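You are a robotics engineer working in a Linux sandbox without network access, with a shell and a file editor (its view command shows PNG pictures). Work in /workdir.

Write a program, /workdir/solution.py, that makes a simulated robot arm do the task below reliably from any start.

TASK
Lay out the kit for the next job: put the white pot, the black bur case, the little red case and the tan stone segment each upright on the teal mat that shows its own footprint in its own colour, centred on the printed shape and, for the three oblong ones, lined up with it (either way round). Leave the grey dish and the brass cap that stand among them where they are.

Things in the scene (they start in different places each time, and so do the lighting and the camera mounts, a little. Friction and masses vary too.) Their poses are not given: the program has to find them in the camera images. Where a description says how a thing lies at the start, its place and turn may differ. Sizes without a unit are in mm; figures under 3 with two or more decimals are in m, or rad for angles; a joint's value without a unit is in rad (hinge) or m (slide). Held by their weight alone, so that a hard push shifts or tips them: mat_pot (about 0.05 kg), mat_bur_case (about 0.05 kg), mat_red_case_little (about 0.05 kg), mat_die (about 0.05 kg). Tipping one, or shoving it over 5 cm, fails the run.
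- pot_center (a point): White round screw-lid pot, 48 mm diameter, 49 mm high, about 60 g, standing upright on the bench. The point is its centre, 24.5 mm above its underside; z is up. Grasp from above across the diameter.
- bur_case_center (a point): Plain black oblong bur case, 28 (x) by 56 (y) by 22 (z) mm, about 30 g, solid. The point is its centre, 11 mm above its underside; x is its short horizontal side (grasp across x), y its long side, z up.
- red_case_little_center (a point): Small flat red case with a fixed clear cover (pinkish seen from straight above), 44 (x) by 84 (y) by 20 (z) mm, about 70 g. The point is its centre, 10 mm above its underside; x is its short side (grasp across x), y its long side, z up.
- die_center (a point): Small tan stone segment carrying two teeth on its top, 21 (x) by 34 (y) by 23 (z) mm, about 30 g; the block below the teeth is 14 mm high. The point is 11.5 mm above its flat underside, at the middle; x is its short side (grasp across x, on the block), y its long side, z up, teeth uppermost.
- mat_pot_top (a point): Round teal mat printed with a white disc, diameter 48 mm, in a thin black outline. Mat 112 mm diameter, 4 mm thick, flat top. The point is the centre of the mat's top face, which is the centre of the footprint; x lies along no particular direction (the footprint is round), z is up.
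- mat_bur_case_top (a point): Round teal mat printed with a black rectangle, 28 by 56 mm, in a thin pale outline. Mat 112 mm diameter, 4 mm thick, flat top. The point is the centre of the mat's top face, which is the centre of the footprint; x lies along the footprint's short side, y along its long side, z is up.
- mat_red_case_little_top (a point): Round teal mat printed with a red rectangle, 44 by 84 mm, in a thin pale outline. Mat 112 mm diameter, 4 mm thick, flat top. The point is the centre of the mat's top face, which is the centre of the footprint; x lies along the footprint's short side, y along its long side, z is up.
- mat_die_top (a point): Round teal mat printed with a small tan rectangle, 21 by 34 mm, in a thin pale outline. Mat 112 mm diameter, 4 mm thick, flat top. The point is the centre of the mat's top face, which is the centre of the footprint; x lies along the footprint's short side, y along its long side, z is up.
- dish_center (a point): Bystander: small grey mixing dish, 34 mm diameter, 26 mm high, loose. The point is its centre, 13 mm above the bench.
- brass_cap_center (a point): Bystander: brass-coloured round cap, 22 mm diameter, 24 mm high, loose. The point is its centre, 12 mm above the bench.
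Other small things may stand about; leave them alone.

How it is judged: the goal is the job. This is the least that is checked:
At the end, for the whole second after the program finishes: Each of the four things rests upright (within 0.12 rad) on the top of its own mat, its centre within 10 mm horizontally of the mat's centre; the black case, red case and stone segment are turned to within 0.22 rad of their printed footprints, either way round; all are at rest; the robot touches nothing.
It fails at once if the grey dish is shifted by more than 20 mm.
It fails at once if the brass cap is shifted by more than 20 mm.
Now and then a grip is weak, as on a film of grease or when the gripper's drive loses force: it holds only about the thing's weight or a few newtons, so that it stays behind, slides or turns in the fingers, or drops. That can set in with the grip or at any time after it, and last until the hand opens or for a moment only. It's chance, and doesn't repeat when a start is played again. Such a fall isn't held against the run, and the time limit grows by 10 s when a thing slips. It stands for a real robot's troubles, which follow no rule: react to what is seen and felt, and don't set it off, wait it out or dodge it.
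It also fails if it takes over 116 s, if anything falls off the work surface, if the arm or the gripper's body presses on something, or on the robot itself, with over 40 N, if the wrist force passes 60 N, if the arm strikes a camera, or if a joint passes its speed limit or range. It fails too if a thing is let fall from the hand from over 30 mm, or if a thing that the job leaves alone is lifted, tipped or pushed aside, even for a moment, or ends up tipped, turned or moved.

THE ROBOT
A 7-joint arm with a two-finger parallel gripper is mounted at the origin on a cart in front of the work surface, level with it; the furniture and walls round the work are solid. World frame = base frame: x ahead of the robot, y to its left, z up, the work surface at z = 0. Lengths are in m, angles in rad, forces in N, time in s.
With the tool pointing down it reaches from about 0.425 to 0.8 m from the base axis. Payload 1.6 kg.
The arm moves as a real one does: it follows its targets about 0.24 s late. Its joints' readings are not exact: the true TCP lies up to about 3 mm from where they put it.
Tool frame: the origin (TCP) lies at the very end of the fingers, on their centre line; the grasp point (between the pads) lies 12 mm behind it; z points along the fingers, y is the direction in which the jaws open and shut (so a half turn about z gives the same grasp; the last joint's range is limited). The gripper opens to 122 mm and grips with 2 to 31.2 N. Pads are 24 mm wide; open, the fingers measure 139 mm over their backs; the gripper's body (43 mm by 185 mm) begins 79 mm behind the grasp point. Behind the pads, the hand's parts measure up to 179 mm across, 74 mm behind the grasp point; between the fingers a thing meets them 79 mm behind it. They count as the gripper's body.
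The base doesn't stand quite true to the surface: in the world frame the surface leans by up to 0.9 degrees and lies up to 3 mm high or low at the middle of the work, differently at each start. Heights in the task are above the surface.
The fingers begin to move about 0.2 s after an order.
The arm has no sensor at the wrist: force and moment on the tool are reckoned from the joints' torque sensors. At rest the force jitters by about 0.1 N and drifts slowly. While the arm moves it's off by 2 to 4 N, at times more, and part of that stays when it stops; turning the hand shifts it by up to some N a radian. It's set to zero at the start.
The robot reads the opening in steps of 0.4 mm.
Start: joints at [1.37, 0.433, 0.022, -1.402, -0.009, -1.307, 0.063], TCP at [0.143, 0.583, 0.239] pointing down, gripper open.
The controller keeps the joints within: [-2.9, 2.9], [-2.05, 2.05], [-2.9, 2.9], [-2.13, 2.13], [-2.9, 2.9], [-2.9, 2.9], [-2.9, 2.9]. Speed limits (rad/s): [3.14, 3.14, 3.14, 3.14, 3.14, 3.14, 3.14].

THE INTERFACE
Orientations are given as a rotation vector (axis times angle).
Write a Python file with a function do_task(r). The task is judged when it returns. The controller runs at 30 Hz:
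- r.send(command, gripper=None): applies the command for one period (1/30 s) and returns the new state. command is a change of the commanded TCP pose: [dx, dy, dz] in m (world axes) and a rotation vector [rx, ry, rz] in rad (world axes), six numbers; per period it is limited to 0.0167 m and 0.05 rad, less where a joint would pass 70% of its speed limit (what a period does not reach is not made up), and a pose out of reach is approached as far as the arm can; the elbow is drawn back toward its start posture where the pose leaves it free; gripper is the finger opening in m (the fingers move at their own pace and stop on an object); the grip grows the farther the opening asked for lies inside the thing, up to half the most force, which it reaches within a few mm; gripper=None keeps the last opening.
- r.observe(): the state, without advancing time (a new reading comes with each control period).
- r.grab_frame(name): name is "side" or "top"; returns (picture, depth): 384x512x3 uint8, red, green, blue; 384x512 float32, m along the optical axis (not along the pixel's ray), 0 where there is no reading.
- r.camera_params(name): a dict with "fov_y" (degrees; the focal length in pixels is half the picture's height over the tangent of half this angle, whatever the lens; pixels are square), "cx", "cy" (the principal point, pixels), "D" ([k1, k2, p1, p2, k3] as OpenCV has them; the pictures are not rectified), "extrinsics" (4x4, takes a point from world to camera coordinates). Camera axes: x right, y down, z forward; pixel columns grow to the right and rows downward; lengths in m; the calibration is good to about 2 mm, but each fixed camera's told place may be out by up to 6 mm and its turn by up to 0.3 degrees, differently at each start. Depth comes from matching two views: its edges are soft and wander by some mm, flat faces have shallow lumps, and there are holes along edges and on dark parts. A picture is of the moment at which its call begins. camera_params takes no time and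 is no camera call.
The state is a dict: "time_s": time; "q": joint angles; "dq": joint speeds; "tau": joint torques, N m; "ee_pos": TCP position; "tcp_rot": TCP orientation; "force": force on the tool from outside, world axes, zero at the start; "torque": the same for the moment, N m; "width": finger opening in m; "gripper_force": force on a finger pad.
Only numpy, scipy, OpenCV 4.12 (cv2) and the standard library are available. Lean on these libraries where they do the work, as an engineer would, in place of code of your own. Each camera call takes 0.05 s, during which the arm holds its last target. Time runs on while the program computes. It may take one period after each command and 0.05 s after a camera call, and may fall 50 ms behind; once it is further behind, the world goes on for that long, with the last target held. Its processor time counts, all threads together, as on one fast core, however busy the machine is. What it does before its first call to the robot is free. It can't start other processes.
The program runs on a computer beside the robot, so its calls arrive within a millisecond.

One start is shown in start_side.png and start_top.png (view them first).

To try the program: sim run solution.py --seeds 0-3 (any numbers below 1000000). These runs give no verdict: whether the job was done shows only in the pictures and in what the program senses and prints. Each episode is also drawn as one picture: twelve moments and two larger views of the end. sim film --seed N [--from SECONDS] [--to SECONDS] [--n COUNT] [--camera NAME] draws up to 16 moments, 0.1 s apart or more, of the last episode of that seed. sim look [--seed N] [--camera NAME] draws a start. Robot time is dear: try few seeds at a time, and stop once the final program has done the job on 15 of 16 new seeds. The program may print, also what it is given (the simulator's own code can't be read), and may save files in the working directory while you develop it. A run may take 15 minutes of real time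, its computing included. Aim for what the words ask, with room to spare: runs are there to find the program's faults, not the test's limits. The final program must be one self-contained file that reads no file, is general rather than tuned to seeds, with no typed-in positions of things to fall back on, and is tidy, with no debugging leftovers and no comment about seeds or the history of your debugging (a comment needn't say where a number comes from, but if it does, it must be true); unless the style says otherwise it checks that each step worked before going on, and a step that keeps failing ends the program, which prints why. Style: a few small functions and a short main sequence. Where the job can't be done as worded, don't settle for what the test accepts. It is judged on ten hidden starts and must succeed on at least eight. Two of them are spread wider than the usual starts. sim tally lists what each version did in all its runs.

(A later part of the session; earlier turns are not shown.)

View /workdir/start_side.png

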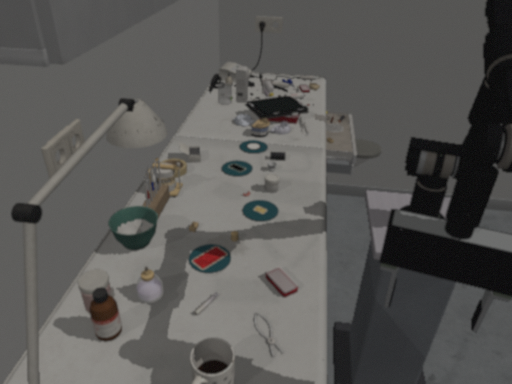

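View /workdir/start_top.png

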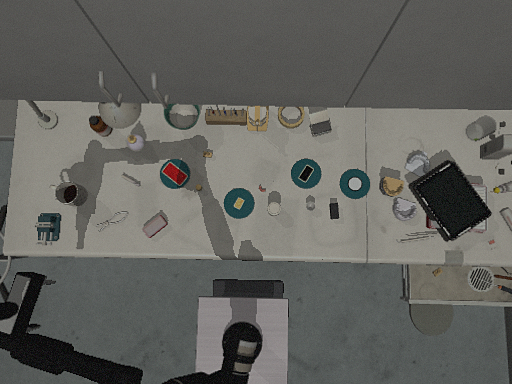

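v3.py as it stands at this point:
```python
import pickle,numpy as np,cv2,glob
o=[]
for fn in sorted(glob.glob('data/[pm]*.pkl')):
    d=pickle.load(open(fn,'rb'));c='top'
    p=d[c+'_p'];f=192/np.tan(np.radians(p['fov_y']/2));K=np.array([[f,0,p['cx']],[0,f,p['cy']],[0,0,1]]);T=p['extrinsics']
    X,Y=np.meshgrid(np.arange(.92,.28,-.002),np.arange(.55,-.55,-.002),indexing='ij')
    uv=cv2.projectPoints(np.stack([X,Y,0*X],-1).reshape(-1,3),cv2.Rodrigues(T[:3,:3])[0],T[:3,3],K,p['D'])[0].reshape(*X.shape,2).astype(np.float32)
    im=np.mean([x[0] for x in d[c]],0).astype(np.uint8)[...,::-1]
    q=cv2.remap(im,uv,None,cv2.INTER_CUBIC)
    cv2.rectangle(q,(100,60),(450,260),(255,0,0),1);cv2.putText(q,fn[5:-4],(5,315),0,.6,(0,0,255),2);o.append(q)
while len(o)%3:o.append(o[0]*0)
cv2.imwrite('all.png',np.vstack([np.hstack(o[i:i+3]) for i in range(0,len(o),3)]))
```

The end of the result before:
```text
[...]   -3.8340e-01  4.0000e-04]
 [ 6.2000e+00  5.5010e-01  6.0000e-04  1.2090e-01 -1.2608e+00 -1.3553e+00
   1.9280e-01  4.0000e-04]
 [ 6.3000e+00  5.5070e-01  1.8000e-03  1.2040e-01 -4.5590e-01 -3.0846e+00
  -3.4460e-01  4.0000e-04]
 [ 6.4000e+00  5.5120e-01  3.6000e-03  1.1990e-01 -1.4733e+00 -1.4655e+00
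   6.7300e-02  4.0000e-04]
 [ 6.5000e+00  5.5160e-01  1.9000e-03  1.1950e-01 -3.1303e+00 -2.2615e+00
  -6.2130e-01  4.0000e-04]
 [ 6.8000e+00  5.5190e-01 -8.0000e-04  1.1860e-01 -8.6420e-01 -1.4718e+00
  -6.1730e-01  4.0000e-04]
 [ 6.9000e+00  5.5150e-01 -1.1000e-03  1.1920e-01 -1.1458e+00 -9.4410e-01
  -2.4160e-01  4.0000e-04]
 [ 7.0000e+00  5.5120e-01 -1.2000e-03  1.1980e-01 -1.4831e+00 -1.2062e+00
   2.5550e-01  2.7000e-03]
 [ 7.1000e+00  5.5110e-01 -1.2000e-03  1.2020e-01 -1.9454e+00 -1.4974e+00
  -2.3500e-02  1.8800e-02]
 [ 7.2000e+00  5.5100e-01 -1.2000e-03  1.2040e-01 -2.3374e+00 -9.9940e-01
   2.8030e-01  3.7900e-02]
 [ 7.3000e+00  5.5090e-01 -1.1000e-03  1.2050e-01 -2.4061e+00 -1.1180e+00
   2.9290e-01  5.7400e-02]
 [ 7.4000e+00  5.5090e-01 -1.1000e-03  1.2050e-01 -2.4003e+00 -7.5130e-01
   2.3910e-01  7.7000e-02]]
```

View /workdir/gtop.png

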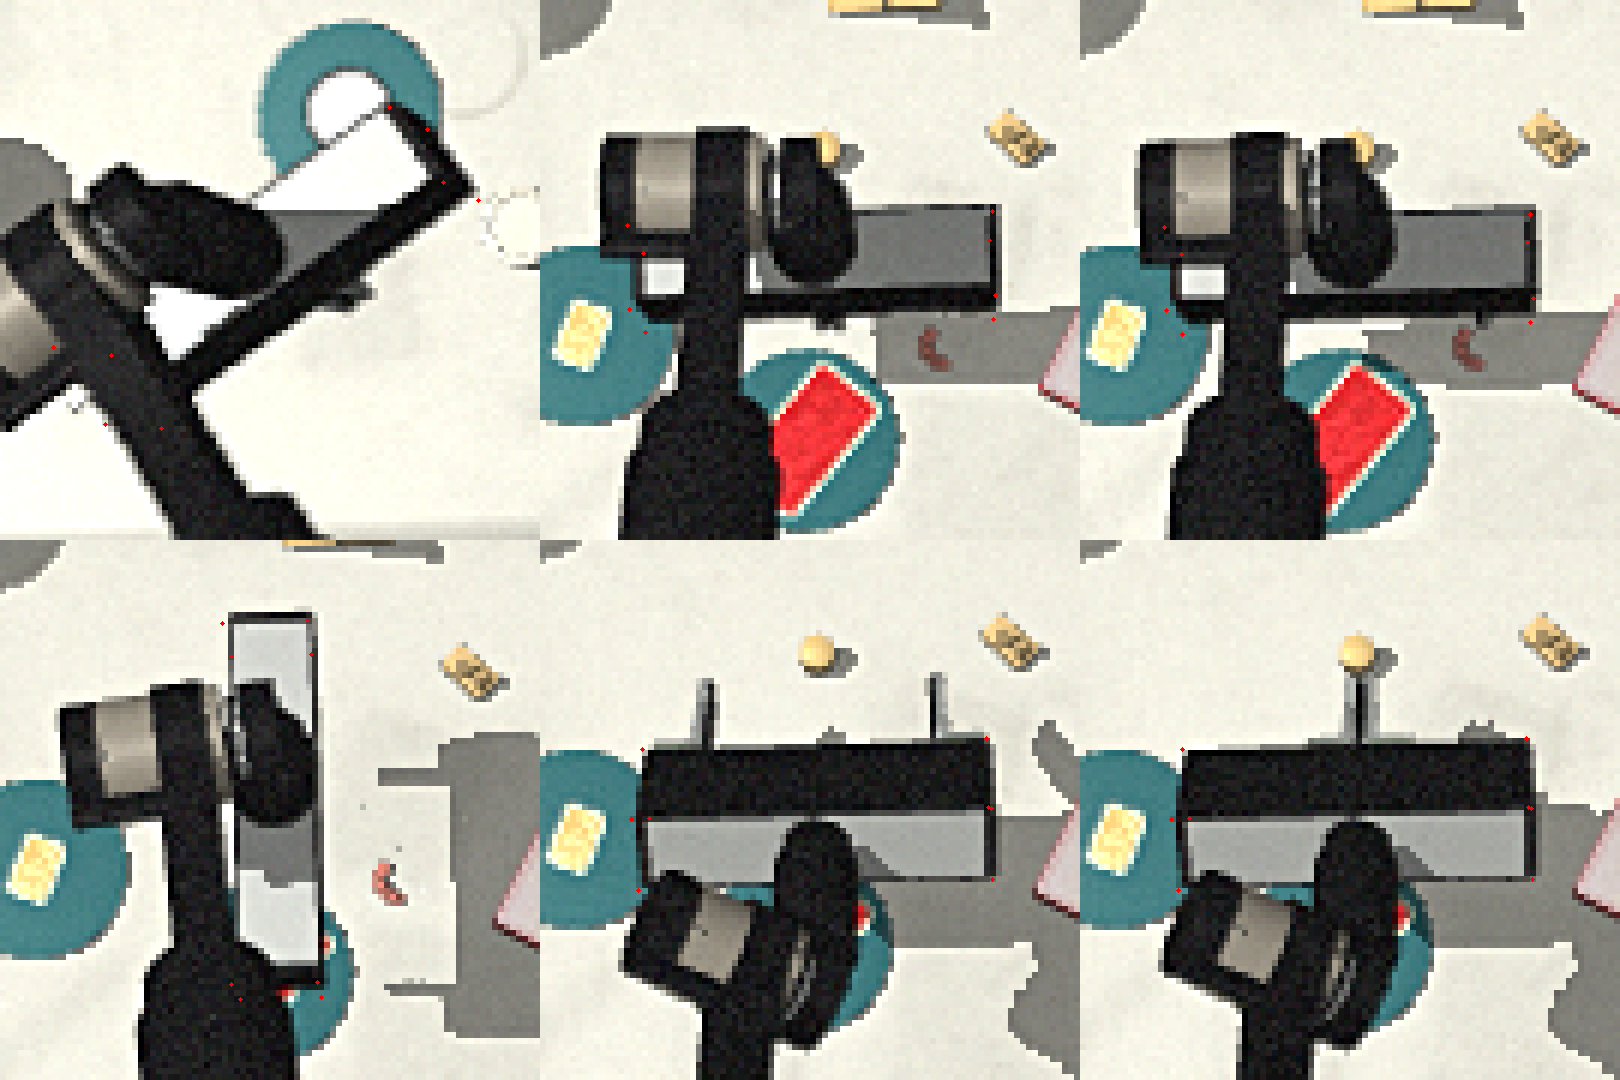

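```bash
cd /workdir; cat > solution.py <<'E'
"""Lay out the kit: set four things on the mats that show their footprints.

Everything is found with the top camera, in "bench coordinates": x and y as that
camera reckons them, and the height above the bench. The arm is tied to them by
touching the bench and by finding its own hand in the picture.
A pose is (x, y, yaw), where yaw is the direction of the short side, or of the jaws.
"""
from collections import deque, namedtuple

import cv2
import numpy as np
from scipy import ndimage, optimize
from scipy.spatial import cKDTree
from scipy.spatial.transform import Rotation

# body: height of the part with the full outline; tips: height of the fingertips on it.
Thing = namedtuple("Thing", "name width length height body tips")
POT = Thing("white pot", 0.048, 0.048, 0.049, 0.049, 0.026)
BUR = Thing("bur case", 0.028, 0.056, 0.022, 0.022, 0.004)
RED = Thing("red case", 0.044, 0.084, 0.020, 0.020, 0.004)
DIE = Thing("stone segment", 0.021, 0.034, 0.023, 0.014, 0.0035)
THINGS = (POT, BUR, RED, DIE)

MAT_RADIUS, MAT_TOP = 0.056, 0.004
HAND_WIDTH, HAND_LENGTH, HAND_BOTTOM, HAND_TOP = 0.043, 0.185, 0.095, 0.165
FINGER_WIDTH, FINGER_THICKNESS = 0.024, 0.009
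REACH_MIN, REACH_MAX = 0.425, 0.80
PERIOD, LAG_STEPS = 1 / 30, 7

TRAVEL_HEIGHT = 0.085     # of the empty fingertips, above every thing of the kit
CARRY_HEIGHT = 0.030      # of a held thing's underside, where the way is clear
JAW_GAP = 0.009           # between each open finger and the thing
GOOD_OFFSET, GOOD_TURN = 0.005, 0.11
TIME_LIMIT, TRANSFER_TIME, MAX_TRIES = 116.0, 20.0, 4


class Failure(Exception):
    """The job cannot go on."""


# ---------------------------------------------------------------- geometry

def ramp(value, zero, one):
    return np.clip((value - zero) / (one - zero), 0, 1)


def half_turn(angle):
    """The equivalent angle nearest zero, for shapes alike after a half turn."""
    return (angle + np.pi / 2) % np.pi - np.pi / 2


def turned(points, yaw):
    c, s = np.cos(yaw), np.sin(yaw)
    return points @ np.array([[c, s], [-s, c]])


def rectangle(width, length):
    return np.array([[1, 1], [-1, 1], [-1, -1], [1, -1]]) * [width / 2, length / 2]


def circle(radius):
    angles = np.linspace(0, 2 * np.pi, 32, endpoint=False)
    return radius * np.c_[np.cos(angles), np.sin(angles)]


def footprint(thing, margin=0.0):
    if thing is POT:
        return circle(thing.width / 2 + margin)
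    return rectangle(thing.width + 2 * margin, thing.length + 2 * margin)


def prism(shape, pose, *heights):
    """Corners of a flat shape put at a pose, once for each height."""
    flat = turned(shape, pose[2]) + pose[:2]
    return np.vstack([np.c_[flat, np.full(len(flat), h)] for h in heights])


def resample(path, count):
    """Points evenly spread along a polyline."""
    along = np.r_[0, np.cumsum(np.linalg.norm(np.diff(path, axis=0), axis=1))]
    at = np.linspace(0, along[-1], count)
    return np.column_stack([np.interp(at, along, column) for column in path.T])


# ---------------------------------------------------------------- seeing

class Camera:
    """The top camera, and the bench plane as it sees it."""

    def __init__(self, r):
        self.r = r
        params = r.camera_params("top")
        focal = 192 / np.tan(np.radians(params["fov_y"]) / 2)
        self.matrix = np.array([[focal, 0, params["cx"]], [0, focal, params["cy"]], [0, 0, 1]])
        self.lens, self.extrinsics = np.array(params["D"]), np.array(params["extrinsics"])
        pixels = np.dstack(np.meshgrid(np.arange(512.0), np.arange(384.0))).reshape(-1, 1, 2)
        rays = cv2.undistortPoints(pixels, self.matrix, self.lens).reshape(384, 512, 2)
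        to_world = np.linalg.inv(self.extrinsics)
        self.origin = to_world[:3, 3]
        self.rays = np.dstack([rays, np.ones((384, 512))]) @ to_world[:3, :3].T
        self.plane = np.zeros(3)
        x, y = np.moveaxis(self.ground(0), 2, 0)
        self.reachable = (x > 0) & (np.hypot(x, y) > REACH_MIN - 0.05) & (np.hypot(x, y) < REACH_MAX)
        self.plain, self.plane = self.find_bench()

    def capture(self, count):
        """Mean colours and mean world points (NaN without a reading) of several frames."""
        pictures, depths = map(np.array, zip(*[self.r.grab_frame("top") for _ in range(count)]))
        readings = (depths > 0).sum(0)
        depth = np.where(readings > 0, depths.sum(0) / np.maximum(readings, 1), np.nan)
        return pictures.mean(0, dtype=np.float32), self.origin + self.rays * depth[..., None]

    def find_bench(self):
        """The pixels that show bare bench, and the plane z = a x + b y + c through them."""
        picture, points = self.capture(2)
        level = self.reachable & (np.abs(points[..., 2]) < 0.03)
        grey = picture.mean(2)
        level &= grey > 0.85 * np.median(grey[level])
        x, y, z = points[level][::5].T
        fit = optimize.least_squares(lambda p: p[0] * x + p[1] * y + p[2] - z,
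                                     [0, 0, np.median(z)], loss="cauchy", f_scale=0.004)
        return level, fit.x

    def bench_z(self, xy):
        return xy[..., :2] @ self.plane[:2] + self.plane[2]

    def ground(self, height):
        """For each pixel, the x and y at which its ray is at that height."""
        rise = self.rays[..., 2] - self.rays[..., :2] @ self.plane[:2]
        depth = (height + self.bench_z(self.origin) - self.origin[2]) / rise
        return self.origin[:2] + self.rays[..., :2] * depth[..., None]

    def outline(self, points):
        """The convex outline, in pixels, of points in bench coordinates."""
        world = np.c_[points[:, :2], points[:, 2] + self.bench_z(points)]
        pixels = cv2.projectPoints(world, cv2.Rodrigues(self.extrinsics[:3, :3])[0],
                                   self.extrinsics[:3, 3], self.matrix, self.lens)[0]
        return cv2.convexHull(pixels.astype(np.float32))[:, 0]

    def mask(self, points):
        """The pixels within that outline."""
        corners = np.round(self.outline(points) * 16).astype(np.int32)
        return cv2.fillConvexPoly(np.zeros((384, 512), np.uint8), corners, 1, shift=4) > 0


class View:
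    """One look: colours relative to the bench's, heights, and how well each pixel fits each hue."""

    def __init__(self, camera, frames=6):
        picture, points = camera.capture(frames)
        self.colour = picture / np.median(picture[camera.plain], axis=0)
        self.grey = self.colour.mean(2)
        self.xy = points[..., :2]
        self.height = points[..., 2] - camera.bench_z(points)
        red, green, blue = np.moveaxis(self.colour + 0.02, 2, 0)
        self.redness, self.yellowness = (red - green) / (red + green), (green - blue) / (green + blue)
        self.teal = ramp(self.redness, -0.05, -0.15) * ramp(self.yellowness, 0.10, 0.06)
        self.tan = ramp(self.yellowness, 0.06, 0.12) * ramp(self.redness, -0.10, -0.05)
        self.pink = ramp(self.redness, 0.008, 0.024) * ramp(self.yellowness, 0.07, 0.04)
        self.black = ramp(self.colour.max(2), 0.62, 0.45) * ramp(np.abs(self.redness), 0.14, 0.08)


def sample(image, pixels):
    return ndimage.map_coordinates(image, pixels[:, ::-1].T, order=1, mode="nearest")


def edge_contrast(image, outline):
    """How much higher an image is just inside an outline than just outside."""
    loop = resample(np.vstack([outline, outline[:1]]), 161)
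    points, along = (loop[1:] + loop[:-1]) / 2, np.diff(loop, axis=0)
    outward = along[:, ::-1] * [1, -1] / np.linalg.norm(along, axis=1, keepdims=True)
    steps = np.array([-1.1, -0.45, 0.45, 1.1])
    values = sample(image, (points + steps[:, None, None] * outward).reshape(-1, 2)).reshape(4, -1)
    return values[:2].mean() - values[2:].mean()


def climb(score, start):
    """The pose near a start with the highest score, and that score."""
    scale = np.array([0.003, 0.003, 0.12])
    fit = optimize.minimize(lambda p: -score(start + p * scale), np.zeros(3), method="Nelder-Mead",
                            options=dict(initial_simplex=np.vstack([np.zeros(3), np.eye(3)]),
                                         xatol=0.04, fatol=1e-3, maxfev=120))
    return start + fit.x * scale, -fit.fun


def fit_outline(camera, image, shape, heights, starts):
    """Fit an upright solid's outline to the edges of an image, from the best of the starts."""
    def score(pose):
        return edge_contrast(image, camera.outline(prism(shape, pose, *heights)))
    return climb(score, np.array(max(starts, key=score)))


def read_print(camera, view, centre):
    """Which thing a mat is for, and the yaw of its print."""
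    red, green, blue = view.colour[camera.mask(prism(circle(0.008), centre, MAT_TOP))].mean(0)
    if red > 1.6 * green:
        thing = RED
    elif red < 0.65:
        thing = BUR
    else:
        thing = DIE if blue < 0.88 * green else POT
    if thing is POT:
        return thing, 0.0
    printed = view.colour[..., 0] if thing is not BUR else -view.grey
    starts = [(*centre[:2], yaw) for yaw in np.arange(0, np.pi, 0.1)]
    shape = footprint(thing, 0.0 if thing is BUR else 0.002)
    return thing, fit_outline(camera, printed, shape, [MAT_TOP], starts)[0][2]


def find_mats(camera, view):
    """The pose of each thing's mat."""
    labels, count = ndimage.label(ndimage.binary_fill_holes(
        ndimage.binary_closing((view.teal > 0.5) & (np.abs(view.height) < 0.025), iterations=2)))
    ground, mats = camera.ground(MAT_TOP), {}
    discs = ndimage.binary_opening(labels > 0, iterations=3)
    depth = ndimage.distance_transform_edt(discs) * camera.reachable
    for _ in THINGS:
        peak = np.unravel_index(depth.argmax(), depth.shape)
        centre, contrast = fit_outline(camera, view.teal, circle(MAT_RADIUS), [MAT_TOP],
                                       [(*ground[peak], 0.0)])
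        depth[camera.mask(prism(circle(MAT_RADIUS), centre, MAT_TOP))] = 0
        if contrast > 0.5:
            thing, yaw = read_print(camera, view, centre)
            mats[thing] = np.r_[centre[:2], yaw]
    missing = [thing.name for thing in THINGS if thing not in mats]
    if missing:
        raise Failure("no mat found for the " + ", ".join(missing))
    return mats


def search(camera, evidence, thing):
    """The rough pose at which a thing's footprint is filled with evidence and its rim is not."""
    ground = camera.ground(thing.body / 2 if thing is not POT else thing.body)
    middle = ground[camera.plain].mean(0)
    best = (-np.inf, None)
    for yaw in [0.0] if thing is POT else np.arange(0, np.pi, np.pi / 16):
        pose = np.r_[middle, yaw]
        inner, outer = (camera.outline(prism(footprint(thing, m), pose, 0.0)) for m in (0.0, 0.009))
        masks = [cv2.resize(cv2.fillConvexPoly(np.zeros((164, 164), np.float32), np.int32(
            np.round((o - inner.mean(0)) * 4 + 81.5)), 1), (41, 41), interpolation=cv2.INTER_AREA)
            for o in (inner, outer)]
        rim = masks[1] - masks[0]
        match = cv2.filter2D(np.float32(evidence), -1, masks[0] / masks[0].sum() - rim / rim.sum())
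        match[~camera.reachable] = -1
        peak = np.unravel_index(match.argmax(), match.shape)
        if match[peak] > best[0]:
            best = (match[peak], np.r_[ground[peak], yaw])
    return best[1], best[0]


def fit_lid(camera, view, start, height):
    """Centre of the pot's lid: an evenly white disc within a darker, knurled rim."""
    def ring(radius, pose):
        return camera.outline(prism(circle(radius), pose, height))
    white = np.median(sample(view.grey, ring(0.010, start)))
    shade = ramp(view.grey, white - 0.03, white - 0.18)

    def score(pose):
        rim, inside = sample(shade, ring(0.0235, pose)), sample(shade, ring(0.017, pose))
        return rim.mean() - 2 * inside.mean() - 0.1 * np.sum(((pose - start)[:2] / 0.006) ** 2)
    return climb(score, start)[0] * [1, 1, 0]


class Scene:
    """The mats, the things' poses, and whatever else stands on the bench."""

    def __init__(self, camera):
        self.camera = camera
        self.first = View(camera)
        self.mats = find_mats(camera, self.first)
        self.on_mats = np.any([camera.mask(prism(circle(MAT_RADIUS + 0.004), pose, MAT_TOP))
                               for pose in self.mats.values()], axis=0)
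        self.update(self.first)
        self.clutter = self.find_clutter(self.first)

    def base(self, pose):
        """Height of the ground under a thing."""
        near = min(np.linalg.norm((pose - mat)[:2]) for mat in self.mats.values())
        return MAT_TOP if near < MAT_RADIUS + 0.01 else 0.0

    def locate(self, view, thing):
        height = np.nan_to_num(view.height, nan=0.02)
        risen = ndimage.gaussian_filter(np.nan_to_num(view.height - self.first.height), 1)
        if thing is POT:
            evidence = ramp(height, 0.015, 0.042) * ramp(height, 0.085, 0.070)
            evidence -= ramp(np.abs(view.yellowness), 0.05, 0.10) * evidence
        else:
            hue = {BUR: view.black, RED: view.pink, DIE: view.tan}[thing]
            evidence = hue * ramp(height, 0.045, 0.035) * (height > -0.015)
            evidence *= np.where(self.on_mats, ramp(risen, 0.002, 0.006), 1)
            if thing is not DIE:
                evidence *= ramp(height, 0.002, 0.010)
        pose, match = search(self.camera, evidence, thing)
        self.dbg = evidence, pose, match
        if match < 0.45:
            raise Failure(f"the {thing.name} is not to be seen standing upright within reach")
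        base = self.base(pose)
        if thing is POT:
            return fit_lid(self.camera, view, pose, base + thing.body)
        return fit_outline(self.camera, hue, footprint(thing), (base, base + thing.body), [pose])[0]

    def update(self, view):
        self.poses = {thing: self.locate(view, thing) for thing in THINGS}

    def find_clutter(self, view):
        """Points (x, y, height) of everything low on the bench that is not part of the job."""
        raised = ndimage.gaussian_filter(np.nan_to_num(view.height), 1) > 0.010
        coloured = (np.abs(view.redness) > 0.06) | (view.tan > 0.8)
        other = (raised | ndimage.binary_opening(coloured, np.ones((2, 2)))) & ~self.on_mats
        for thing, pose in self.poses.items():
            other &= ~self.camera.mask(prism(footprint(thing, 0.012), pose, 0, thing.height))
        other &= (view.height > -0.015) & (view.height < 0.15)
        return np.c_[view.xy[other], np.maximum(view.height[other] + 0.005, 0.028)]

    def obstacles(self, held):
        """The clutter, and the outlines of the other things where they now stand."""
        tops = [prism(footprint(thing), pose, self.base(pose) + thing.height)
                for thing, pose in self.poses.items() if thing is not held]
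        return np.vstack([self.clutter] + [resample(np.vstack([t, t[:1]]), 40) for t in tops])

    def bare_spot(self, near):
        """A spot of bare bench, well clear of everything, close to a point."""
        view, ground = self.first, self.camera.ground(0)
        bare = (np.abs(view.height) < 0.012) & (np.abs(view.redness) < 0.04) & (view.grey > 0.7)
        room = ndimage.distance_transform_edt(bare & ~self.on_mats)
        room[np.abs(np.linalg.norm(ground, axis=2) - 0.54) > 0.08] = 0
        merit = np.minimum(room, 15) - 10 * np.linalg.norm(ground - near, axis=2)
        return ground[np.unravel_index(merit.argmax(), merit.shape)]

    def error(self, thing):
        """A thing's distance from its print's centre, and its turn from the print."""
        off = self.poses[thing] - self.mats[thing]
        return np.linalg.norm(off[:2]), 0.0 if thing is POT else abs(half_turn(off[2]))

    def misplaced(self):
        return [thing for thing in THINGS
                if self.error(thing)[0] > GOOD_OFFSET or self.error(thing)[1] > GOOD_TURN]


# ---------------------------------------------------------------- moving

class Arm:
    """Moves the fingertips, pointing down, through points (x, y, height, yaw) on the bench."""

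    def __init__(self, r, camera):
        self.r, self.camera, self.state = r, camera, r.observe()
        self.shift = np.zeros(2)                # arm's x and y less the camera's
        self.touches = [(0.0, 0.0)]             # (y, arm's z less the camera's)
        self.sent = np.array(self.state["ee_pos"])
        self.sent_rotation = Rotation.from_rotvec(self.state["tcp_rot"])
        self.trim = np.zeros(3)
        self.opening = None
        self.target = self.home = self.where()
        self.recent = deque([self.target] * 12, maxlen=12)
        self.forces = deque([0.0] * 3, maxlen=3)

    def bench_z(self, xy):
        return self.camera.bench_z(xy) + np.interp(xy[1], *zip(*sorted(self.touches)))

    def where(self):
        """The measured place of the fingertips. Yaw is unwrapped about the last joint's zero."""
        xy = self.state["ee_pos"][:2] - self.shift
        jaws = Rotation.from_rotvec(self.state["tcp_rot"]).apply([0, 1, 0])
        rough = neutral_yaw(xy) - self.state["q"][6]
        yaw = rough + half_turn(np.arctan2(jaws[1], jaws[0]) - rough)
        return np.r_[xy, self.state["ee_pos"][2] - self.bench_z(xy), yaw]

    def step(self, target):
        """One control period. Along axes that have come to rest, the tracking error is trimmed off."""
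        self.target = np.array(target, float)
        self.recent.append(self.target)
        spread = np.ptp(self.recent, axis=0)
        resting = np.array([spread[:2].max(), spread[:2].max(), spread[:3].max()]) < 0.002
        error = (self.target - self.where())[:3]
        self.trim += 0.06 * resting * np.clip(error, -0.003, 0.003)
        xy, height, yaw = self.target[:2], self.target[2], self.target[3]
        position = np.r_[xy + self.shift, height + self.bench_z(xy)] + self.trim
        rotation = Rotation.from_euler("xz", [np.pi, yaw + np.pi / 2])
        move = np.clip(position - self.sent, -0.009, 0.009) if False else position - self.sent
        self.state = self.r.send(np.r_[move, (rotation * self.sent_rotation.inv()).as_rotvec()],
                                 self.opening)
        self.sent, self.sent_rotation = position, rotation
        self.forces.append(self.state["force"][2])

    def follow(self, path, speed, stop=lambda: False):
        """Run smoothly through a path from the present target; False if stopped on the way."""
        path = np.vstack([self.target, path])
        along = np.r_[0, np.cumsum(np.linalg.norm(np.diff(path, axis=0) * [1, 1, 1, speed / 1.2], axis=1))]
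        duration = max(1.6 * along[-1] / speed, 2.0 * np.sqrt(along[-1]), 0.2)
        for phase in np.linspace(0, 1, int(duration / PERIOD) + 2)[1:]:
            at = along[-1] * (1 - np.cos(np.pi * phase)) / 2
            self.step([np.interp(at, along, column) for column in path.T])
            if stop():
                return False
        return True

    def wait(self, seconds, until=lambda: False):
        for _ in range(round(seconds / PERIOD)):
            self.step(self.target)
            if until():
                return True
        return False

    def settle(self):
        """Wait for the fingertips to arrive."""
        self.wait(0.3)
        self.wait(1.0, lambda: np.linalg.norm((self.where() - self.target)[:3]) < 0.001)

    def lift(self, height, stop=lambda: False):
        return self.follow([np.r_[self.target[:2], height, self.target[3]]], 0.2, stop)

    def travel(self, goal):
        """Swing the empty hand round the base to a goal, keeping in from the back of the bench."""
        if self.target[2] < TRAVEL_HEIGHT - 0.005:
            self.lift(TRAVEL_HEIGHT)
        ends = np.array([self.target, goal])
        ends[:, :2] = np.c_[np.hypot(ends[:, 0], ends[:, 1]), np.arctan2(ends[:, 1], ends[:, 0])]
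        phase = np.linspace(0, 1, 30)
        radius, bearing, height, yaw = (ends[0] + phase[:, None] * (ends[1] - ends[0])).T
        inward = min(1.0, abs(ends[1, 1] - ends[0, 1])) * np.sin(np.pi * phase)
        radius -= inward * np.maximum(radius - 0.55, 0)
        self.follow(np.c_[radius * np.cos(bearing), radius * np.sin(bearing), height, yaw][1:], 0.42)

    def press(self, floor, speed, force):
        """Sink until something pushes back or the floor height is reached; True on contact."""
        start, history = self.target[2], deque([np.mean(self.forces)] * 20, maxlen=20)
        for height in np.r_[np.arange(start, floor, -speed * PERIOD), [floor] * LAG_STEPS]:
            self.step(np.r_[self.target[:2], height, self.target[3]])
            history.append(np.mean(self.forces))
            if history[-1] - np.median(history) > force:
                self.contact = self.where()[2]
                self.step(np.r_[self.target[:2], self.contact, self.target[3]])
                return True
        return False

    def open_to(self, width):
        self.opening = width
        if not self.wait(1.5, lambda: abs(self.state["width"] - width) < 0.002):
            raise Failure("the fingers do not reach the opening asked for")

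    def holds(self, thing):
        return abs(self.state["width"] - thing.width) < 0.005

    def grip(self, thing):
        self.opening = thing.width - 0.015
        self.wait(1.0, lambda: self.state["gripper_force"] > 8)
        self.wait(0.2)
        return self.holds(thing)


def neutral_yaw(xy):
    """The jaws' yaw over a point with the last joint in the middle of its range."""
    return np.arctan2(xy[1], xy[0]) - np.pi / 2


def find_hand(camera, view, place):
    """How far the arm's own idea of its place lies from where the camera sees the hand."""
    dark = ramp(view.colour.max(2), 0.50, 0.15)
    heights = place[2] + np.array([HAND_BOTTOM, HAND_TOP])
    steps = np.arange(-0.018, 0.019, 0.003)
    starts = [place[[0, 1, 3]] + [dx, dy, 0] for dx in steps for dy in steps]
    pose, contrast = fit_outline(camera, dark, rectangle(HAND_LENGTH, HAND_WIDTH), heights, starts)
    return place[:2] - pose[:2], contrast


def calibrate(arm, scene):
    """On either side of the work, feel the bench's height and look at the hand."""
    places = np.array([pose[:2] for pose in (*scene.mats.values(), *scene.poses.values())])
    places = places[np.argsort(-places[:, 1])]
    touches, shifts = [], []
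    arm.opening = 0.0
    for half, turn in ((places[:4], 0.9), (places[4:], -0.9)):
        spot = scene.bare_spot(half.mean(0))
        arm.travel(np.r_[spot, TRAVEL_HEIGHT, neutral_yaw(spot) + turn])
        arm.lift(0.016)
        arm.settle()
        view, seen_at = View(scene.camera, 2), arm.where()
        if not arm.press(-0.02, 0.012, 3.0):
            raise Failure("the bench is not felt where the camera shows it")
        touches.append((spot[1], arm.contact))
        arm.lift(TRAVEL_HEIGHT)
        shift, contrast = find_hand(scene.camera, view, seen_at - [0, 0, arm.contact, 0])
        print("cal", spot, arm.contact, shift, contrast)
        if contrast > 0.2:
            shifts.append(shift)
    if not shifts or np.ptp(shifts, axis=0).max() > 0.008:
        raise Failure("the hand is not found in the top camera's picture")
    arm.touches, arm.shift = touches, np.mean(shifts, axis=0)
    arm.target = arm.target - [*arm.shift, touches[-1][1], 0]


def finger_room(obstacles, thing, xy, yaw):
    """Distance from the open fingers to the nearest obstacle; tall ones count against the hand too."""
    local = np.abs(turned(obstacles[:, :2] - xy, -yaw))
    fingers = [thing.width / 2 + JAW_GAP + FINGER_THICKNESS, FINGER_WIDTH / 2]
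    tall = obstacles[:, 2:] > thing.tips + 0.08
    halves = np.where(tall, [HAND_LENGTH / 2, HAND_WIDTH / 2], fingers)
    return np.linalg.norm(np.maximum(local - halves, 0), axis=1).min()


def choose_yaws(arm, scene, thing):
    """The jaws' yaw for picking and for placing: room for the fingers, little turning."""
    pose, mat, obstacles = scene.poses[thing], scene.mats[thing], scene.obstacles(thing)
    if thing is POT:
        angles = np.arange(-np.pi, np.pi, np.pi / 12)
        picks, places = neutral_yaw(pose) + angles, neutral_yaw(mat) + angles
    else:
        angles = np.pi * np.arange(-2, 3)
        picks, places = half_turn(pose[2]) + angles, half_turn(mat[2]) + angles

    def cost(xy, yaw):
        twist = abs(yaw - neutral_yaw(xy))
        room = min(finger_room(obstacles, thing, xy, yaw), 0.03)
        return 0.3 * twist + 100 * (twist > 2.4) - 150 * room
    costs = ([[cost(pose[:2], a) + 0.5 * abs(a - arm.target[3])] for a in picks]
             + np.array([cost(mat[:2], b) for b in places]) + np.abs(picks[:, None] - places))
    pick, place = np.unravel_index(costs.argmin(), costs.shape)
    return picks[pick], places[place]


def choose_route(scene, thing):
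    """A curve to the mat that passes over as little as it can, and the height to carry at."""
    start, end, obstacles = scene.poses[thing][:2], scene.mats[thing][:2], scene.obstacles(thing)
    radius = 0.008 + max(np.linalg.norm(footprint(thing)[0]),
                         np.hypot(thing.width / 2 + FINGER_THICKNESS, FINGER_WIDTH / 2))
    tree, phase = cKDTree(obstacles[:, :2]), np.linspace(0, 1, 40)[:, None]
    side, routes = turned(end - start, np.pi / 2), []
    inner = min(REACH_MIN + 0.02, np.linalg.norm(start), np.linalg.norm(end))
    outer = max(0.70, np.linalg.norm(start), np.linalg.norm(end))
    for first in np.linspace(-0.4, 0.4, 11):
        for second in np.linspace(-0.15, 0.15, 5):
            bend = first * np.sin(np.pi * phase) + second * np.sin(2 * np.pi * phase)
            curve = start + phase * (end - start) + bend * side
            reach = np.linalg.norm(curve, axis=1, keepdims=True)
            curve *= np.clip(reach, inner, outer) / reach
            steps = np.linalg.norm(np.diff(curve, axis=0), axis=1)
            crowding = ramp(tree.query(curve[1:])[0], radius + 0.02, radius - 0.02)
            routes.append((steps @ (1 + 8 * crowding), curve))
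    curve = min(routes, key=lambda route: route[0])[1]
    passed = cKDTree(resample(curve, 200)).query(obstacles[:, :2])[0] < radius
    return curve, max(CARRY_HEIGHT, obstacles[passed, 2].max(initial=0) + 0.014)


def pick(arm, scene, thing, yaw):
    pose = scene.poses[thing]
    height = scene.base(pose) + thing.tips
    arm.opening = thing.width + 2 * JAW_GAP
    arm.travel(np.r_[pose[:2], TRAVEL_HEIGHT, yaw])
    arm.lift(scene.base(pose) + thing.height + 0.012)
    arm.settle()
    if arm.press(height, 0.03, 5.0):
        return False
    arm.settle()
    return arm.grip(thing)


def carry(arm, scene, thing, yaw):
    def dropped():
        return not arm.holds(thing)
    curve, height = choose_route(scene, thing)
    yaws = np.linspace(arm.target[3], yaw, len(curve))
    path = np.c_[curve, np.full(len(curve), height + thing.tips), yaws]
    if not (arm.lift(height + thing.tips, dropped) and not arm.wait(0.15, dropped)
            and arm.follow(path[1:], 0.22, dropped)):
        return False
    arm.settle()
    return arm.holds(thing)


def transfer(arm, scene, thing):
    """Move one thing to its mat; False if it was missed or lost on the way."""
    pick_yaw, place_yaw = choose_yaws(arm, scene, thing)
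    done = pick(arm, scene, thing, pick_yaw) and carry(arm, scene, thing, place_yaw)
    if done:
        felt = arm.press(MAT_TOP + thing.tips - 0.003, 0.018, 2.5)
        print("placed", thing.name, felt, arm.where()[2] - MAT_TOP - thing.tips, (arm.where() - arm.target).round(4), arm.state["time_s"])
        done = arm.holds(thing)
        scene.poses[thing] = scene.mats[thing]
    arm.open_to(max(thing.width, arm.state["width"]) + 2 * JAW_GAP)
    arm.lift(max(TRAVEL_HEIGHT, arm.target[2]))
    return done


def lay_out(r):
    camera = Camera(r)
    scene, arm = Scene(camera), Arm(r, camera)
    calibrate(arm, scene)
    tries = dict.fromkeys(THINGS, 0)
    while todo := scene.misplaced():
        while todo:
            thing = min(todo, key=lambda t: np.linalg.norm(scene.poses[t][:2] - arm.target[:2]))
            todo.remove(thing)
            tries[thing] += 1
            if tries[thing] > MAX_TRIES:
                raise Failure(f"the {thing.name} is not in place after {MAX_TRIES} tries")
            if arm.state["time_s"] > TIME_LIMIT - TRANSFER_TIME:
                raise Failure(f"no time is left to move the {thing.name}")
            if not transfer(arm, scene, thing):
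                print(f"The {thing.name} was missed or slipped; looking for it again.")
                break
        arm.travel(arm.home)
        arm.wait(0.3)
        scene.update(View(camera))
        for thing in THINGS:
            offset, turn = scene.error(thing)
            print(f"{thing.name}: {offset * 1000:.1f} mm and {turn:.2f} rad from its print")


def do_task(r):
    try:
        lay_out(r)
        print("The kit is laid out.")
    except Failure as failure:
        print(f"Stopped: {failure}.")
E
cat > off.py <<'E'
import pickle,numpy as np,cv2,glob,time,itertools,solution as S
np.set_printoptions(precision=4,suppress=True,linewidth=160)
class Fake:
    def __init__(s,fr,p): s.it=itertools.cycle(fr);s.p=p
    def grab_frame(s,n): return next(s.it)
    def camera_params(s,n): return s.p
def crop(cam,view,outl,n=18,k=4):
    c=outl[0].mean(0).round().astype(int)-n
    q=cv2.resize(np.clip(view.colour[c[1]:c[1]+2*n,c[0]:c[0]+2*n,::-1]*190,0,255).astype(np.uint8),None,fx=k,fy=k,interpolation=0)
    for o in outl: cv2.polylines(q,[((o-c+.5)*k*16).astype(np.int32)],True,(0,255,0),1,shift=4)
    return q
if __name__=='__main__':
  rows=[]
  for fn in sorted(glob.glob('data/[pm]*.pkl')):
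    d=pickle.load(open(fn,'rb'));t=time.time()
    cam=S.Camera(Fake(d['top'],d['top_p']))
    try: sc=S.Scene(cam)
    except S.Failure as e: print(fn,e);continue
    print(fn,round(time.time()-t,2),cam.plane,end=' ');o=[]
    for th in S.THINGS:
        sc.locate(sc.first,th);ev,p0,m=sc.dbg;p=sc.poses[th]
        ev=ev*~cam.mask(S.prism(S.footprint(th,.012),p,0,th.height))
        print('| %.2f %.2f d%.1f'%(m,S.search(cam,ev,th)[1],1e3*np.linalg.norm((p-p0)[:2])),end=' ')
        o.append(crop(cam,sc.first,[cam.outline(S.prism(S.footprint(th),p,*([th.body] if th is S.POT else [0,th.body])))]))
    for th in S.THINGS:
        p=sc.mats[th];o.append(crop(cam,sc.first,[cam.outline(S.prism(x,p,.004)) for x in (S.footprint(th),S.circle(.056))]))
    print();rows.append(np.vstack(o))
  cv2.imwrite('all.png',np.hstack(rows[:8]));cv2.imwrite('all2.png',np.hstack(rows[8:]))
E
python3 off.py
```

View /workdir/all.png

View /workdir/all2.png

```text
data/m2.pkl 0.57 [0.0046 0.0113 0.0032] | 0.76 0.48 d1.5 | 0.80 0.39 d0.7 | 0.75 0.27 d0.9 | 0.76 0.63 d1.5 
data/p0.pkl 0.56 [-0.0127  0.0016  0.0091] | 0.77 0.39 d3.3 | 0.84 0.45 d1.8 | 0.81 0.25 d2.1 | 0.73 0.65 d1.5 
data/p0d87.pkl 0.54 [ 0.0026  0.0148 -0.0038] | 0.74 0.35 d4.3 | 0.83 0.45 d1.3 | 0.84 0.29 d1.6 | 0.68 0.66 d0.9 
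data/p0f7b.pkl 0.53 [ 0.0111  0.0132 -0.0055] | 0.75 0.41 d1.0 | 0.80 0.47 d2.4 | 0.75 0.27 d0.5 | 0.75 0.65 d2.3 
data/p1.pkl 0.53 [-0.001   0.0078  0.007 ] | 0.77 0.47 d5.5 | 0.88 0.38 d0.7 | 0.80 0.24 d1.5 | 0.74 0.69 d2.4 
data/p1142.pkl 0.52 [-0.0142 -0.002  -0.0012] | 0.75 0.43 d3.9 | 0.84 0.48 d0.9 | 0.84 0.26 d1.7 | 0.71 0.61 d1.5 
data/p2a6a.pkl 0.54 [-0.0053  0.004   0.007 ] | 0.76 0.41 d3.1 | 0.83 0.45 d2.9 | 0.71 0.27 d1.4 | 0.64 0.63 d3.1 
data/p316b.pkl 0.53 [-0.0017  0.0132  0.0009] | 0.76 0.43 d1.1 | 0.81 0.44 d1.0 | 0.87 0.34 d1.5 | 0.73 0.65 d2.2 
data/p508c.pkl 0.51 [ 0.0128  0.0002 -0.0025] | 0.76 0.40 d2.1 | 0.83 0.39 d1.8 | 0.74 0.22 d0.6 | 0.70 0.68 d0.6 
data/p646a.pkl 0.52 [-0.0108  0.0103  0.0039] | 0.65 0.34 d2.2 | 0.83 0.41 d1.7 | 0.66 0.26 d0.4 | 0.62 0.68 d2.8 
data/p7350.pkl 0.5 [ 0.0133 -0.0059 -0.0012] | 0.71 0.43 d1.2 | 0.87 0.39 d1.6 | 0.85 0.27 d0.8 | 0.70 0.64 d1.0 
data/p7cbf.pkl 0.52 [ 0.0034 -0.0061 -0.0017] | 0.73 0.46 d5.9 | 0.81 0.37 d1.6 | 0.83 0.28 d1.9 | 0.73 0.63 d0.6 
data/p9fc5.pkl 0.5 [-0.0086 -0.0062  0.0063] | 0.76 0.42 d5.1 | 0.84 0.37 d0.0 | 0.85 0.26 d2.0 | 0.75 0.65 d1.1 
data/pa35d.pkl 0.53 [-0.0029 -0.0001  0.0062] | 0.78 0.32 d4.4 | 0.86 0.46 d1.1 | 0.79 0.40 d1.6 | 0.84 0.66 d1.6 
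data/pba38.pkl 0.53 [-0.0071 -0.0007  0.0063] | 0.75 0.45 d1.4 | 0.81 0.40 d1.8 | 0.85 0.27 d1.8 | 0.65 0.56 d0.9 
data/pcc26.pkl 0.49 [ 0.0054 -0.0064 -0.0032] | 0.74 0.45 d5.6 | 0.84 0.39 d2.7 | 0.70 0.29 d3.7 | 0.74 0.62 d1.8
```

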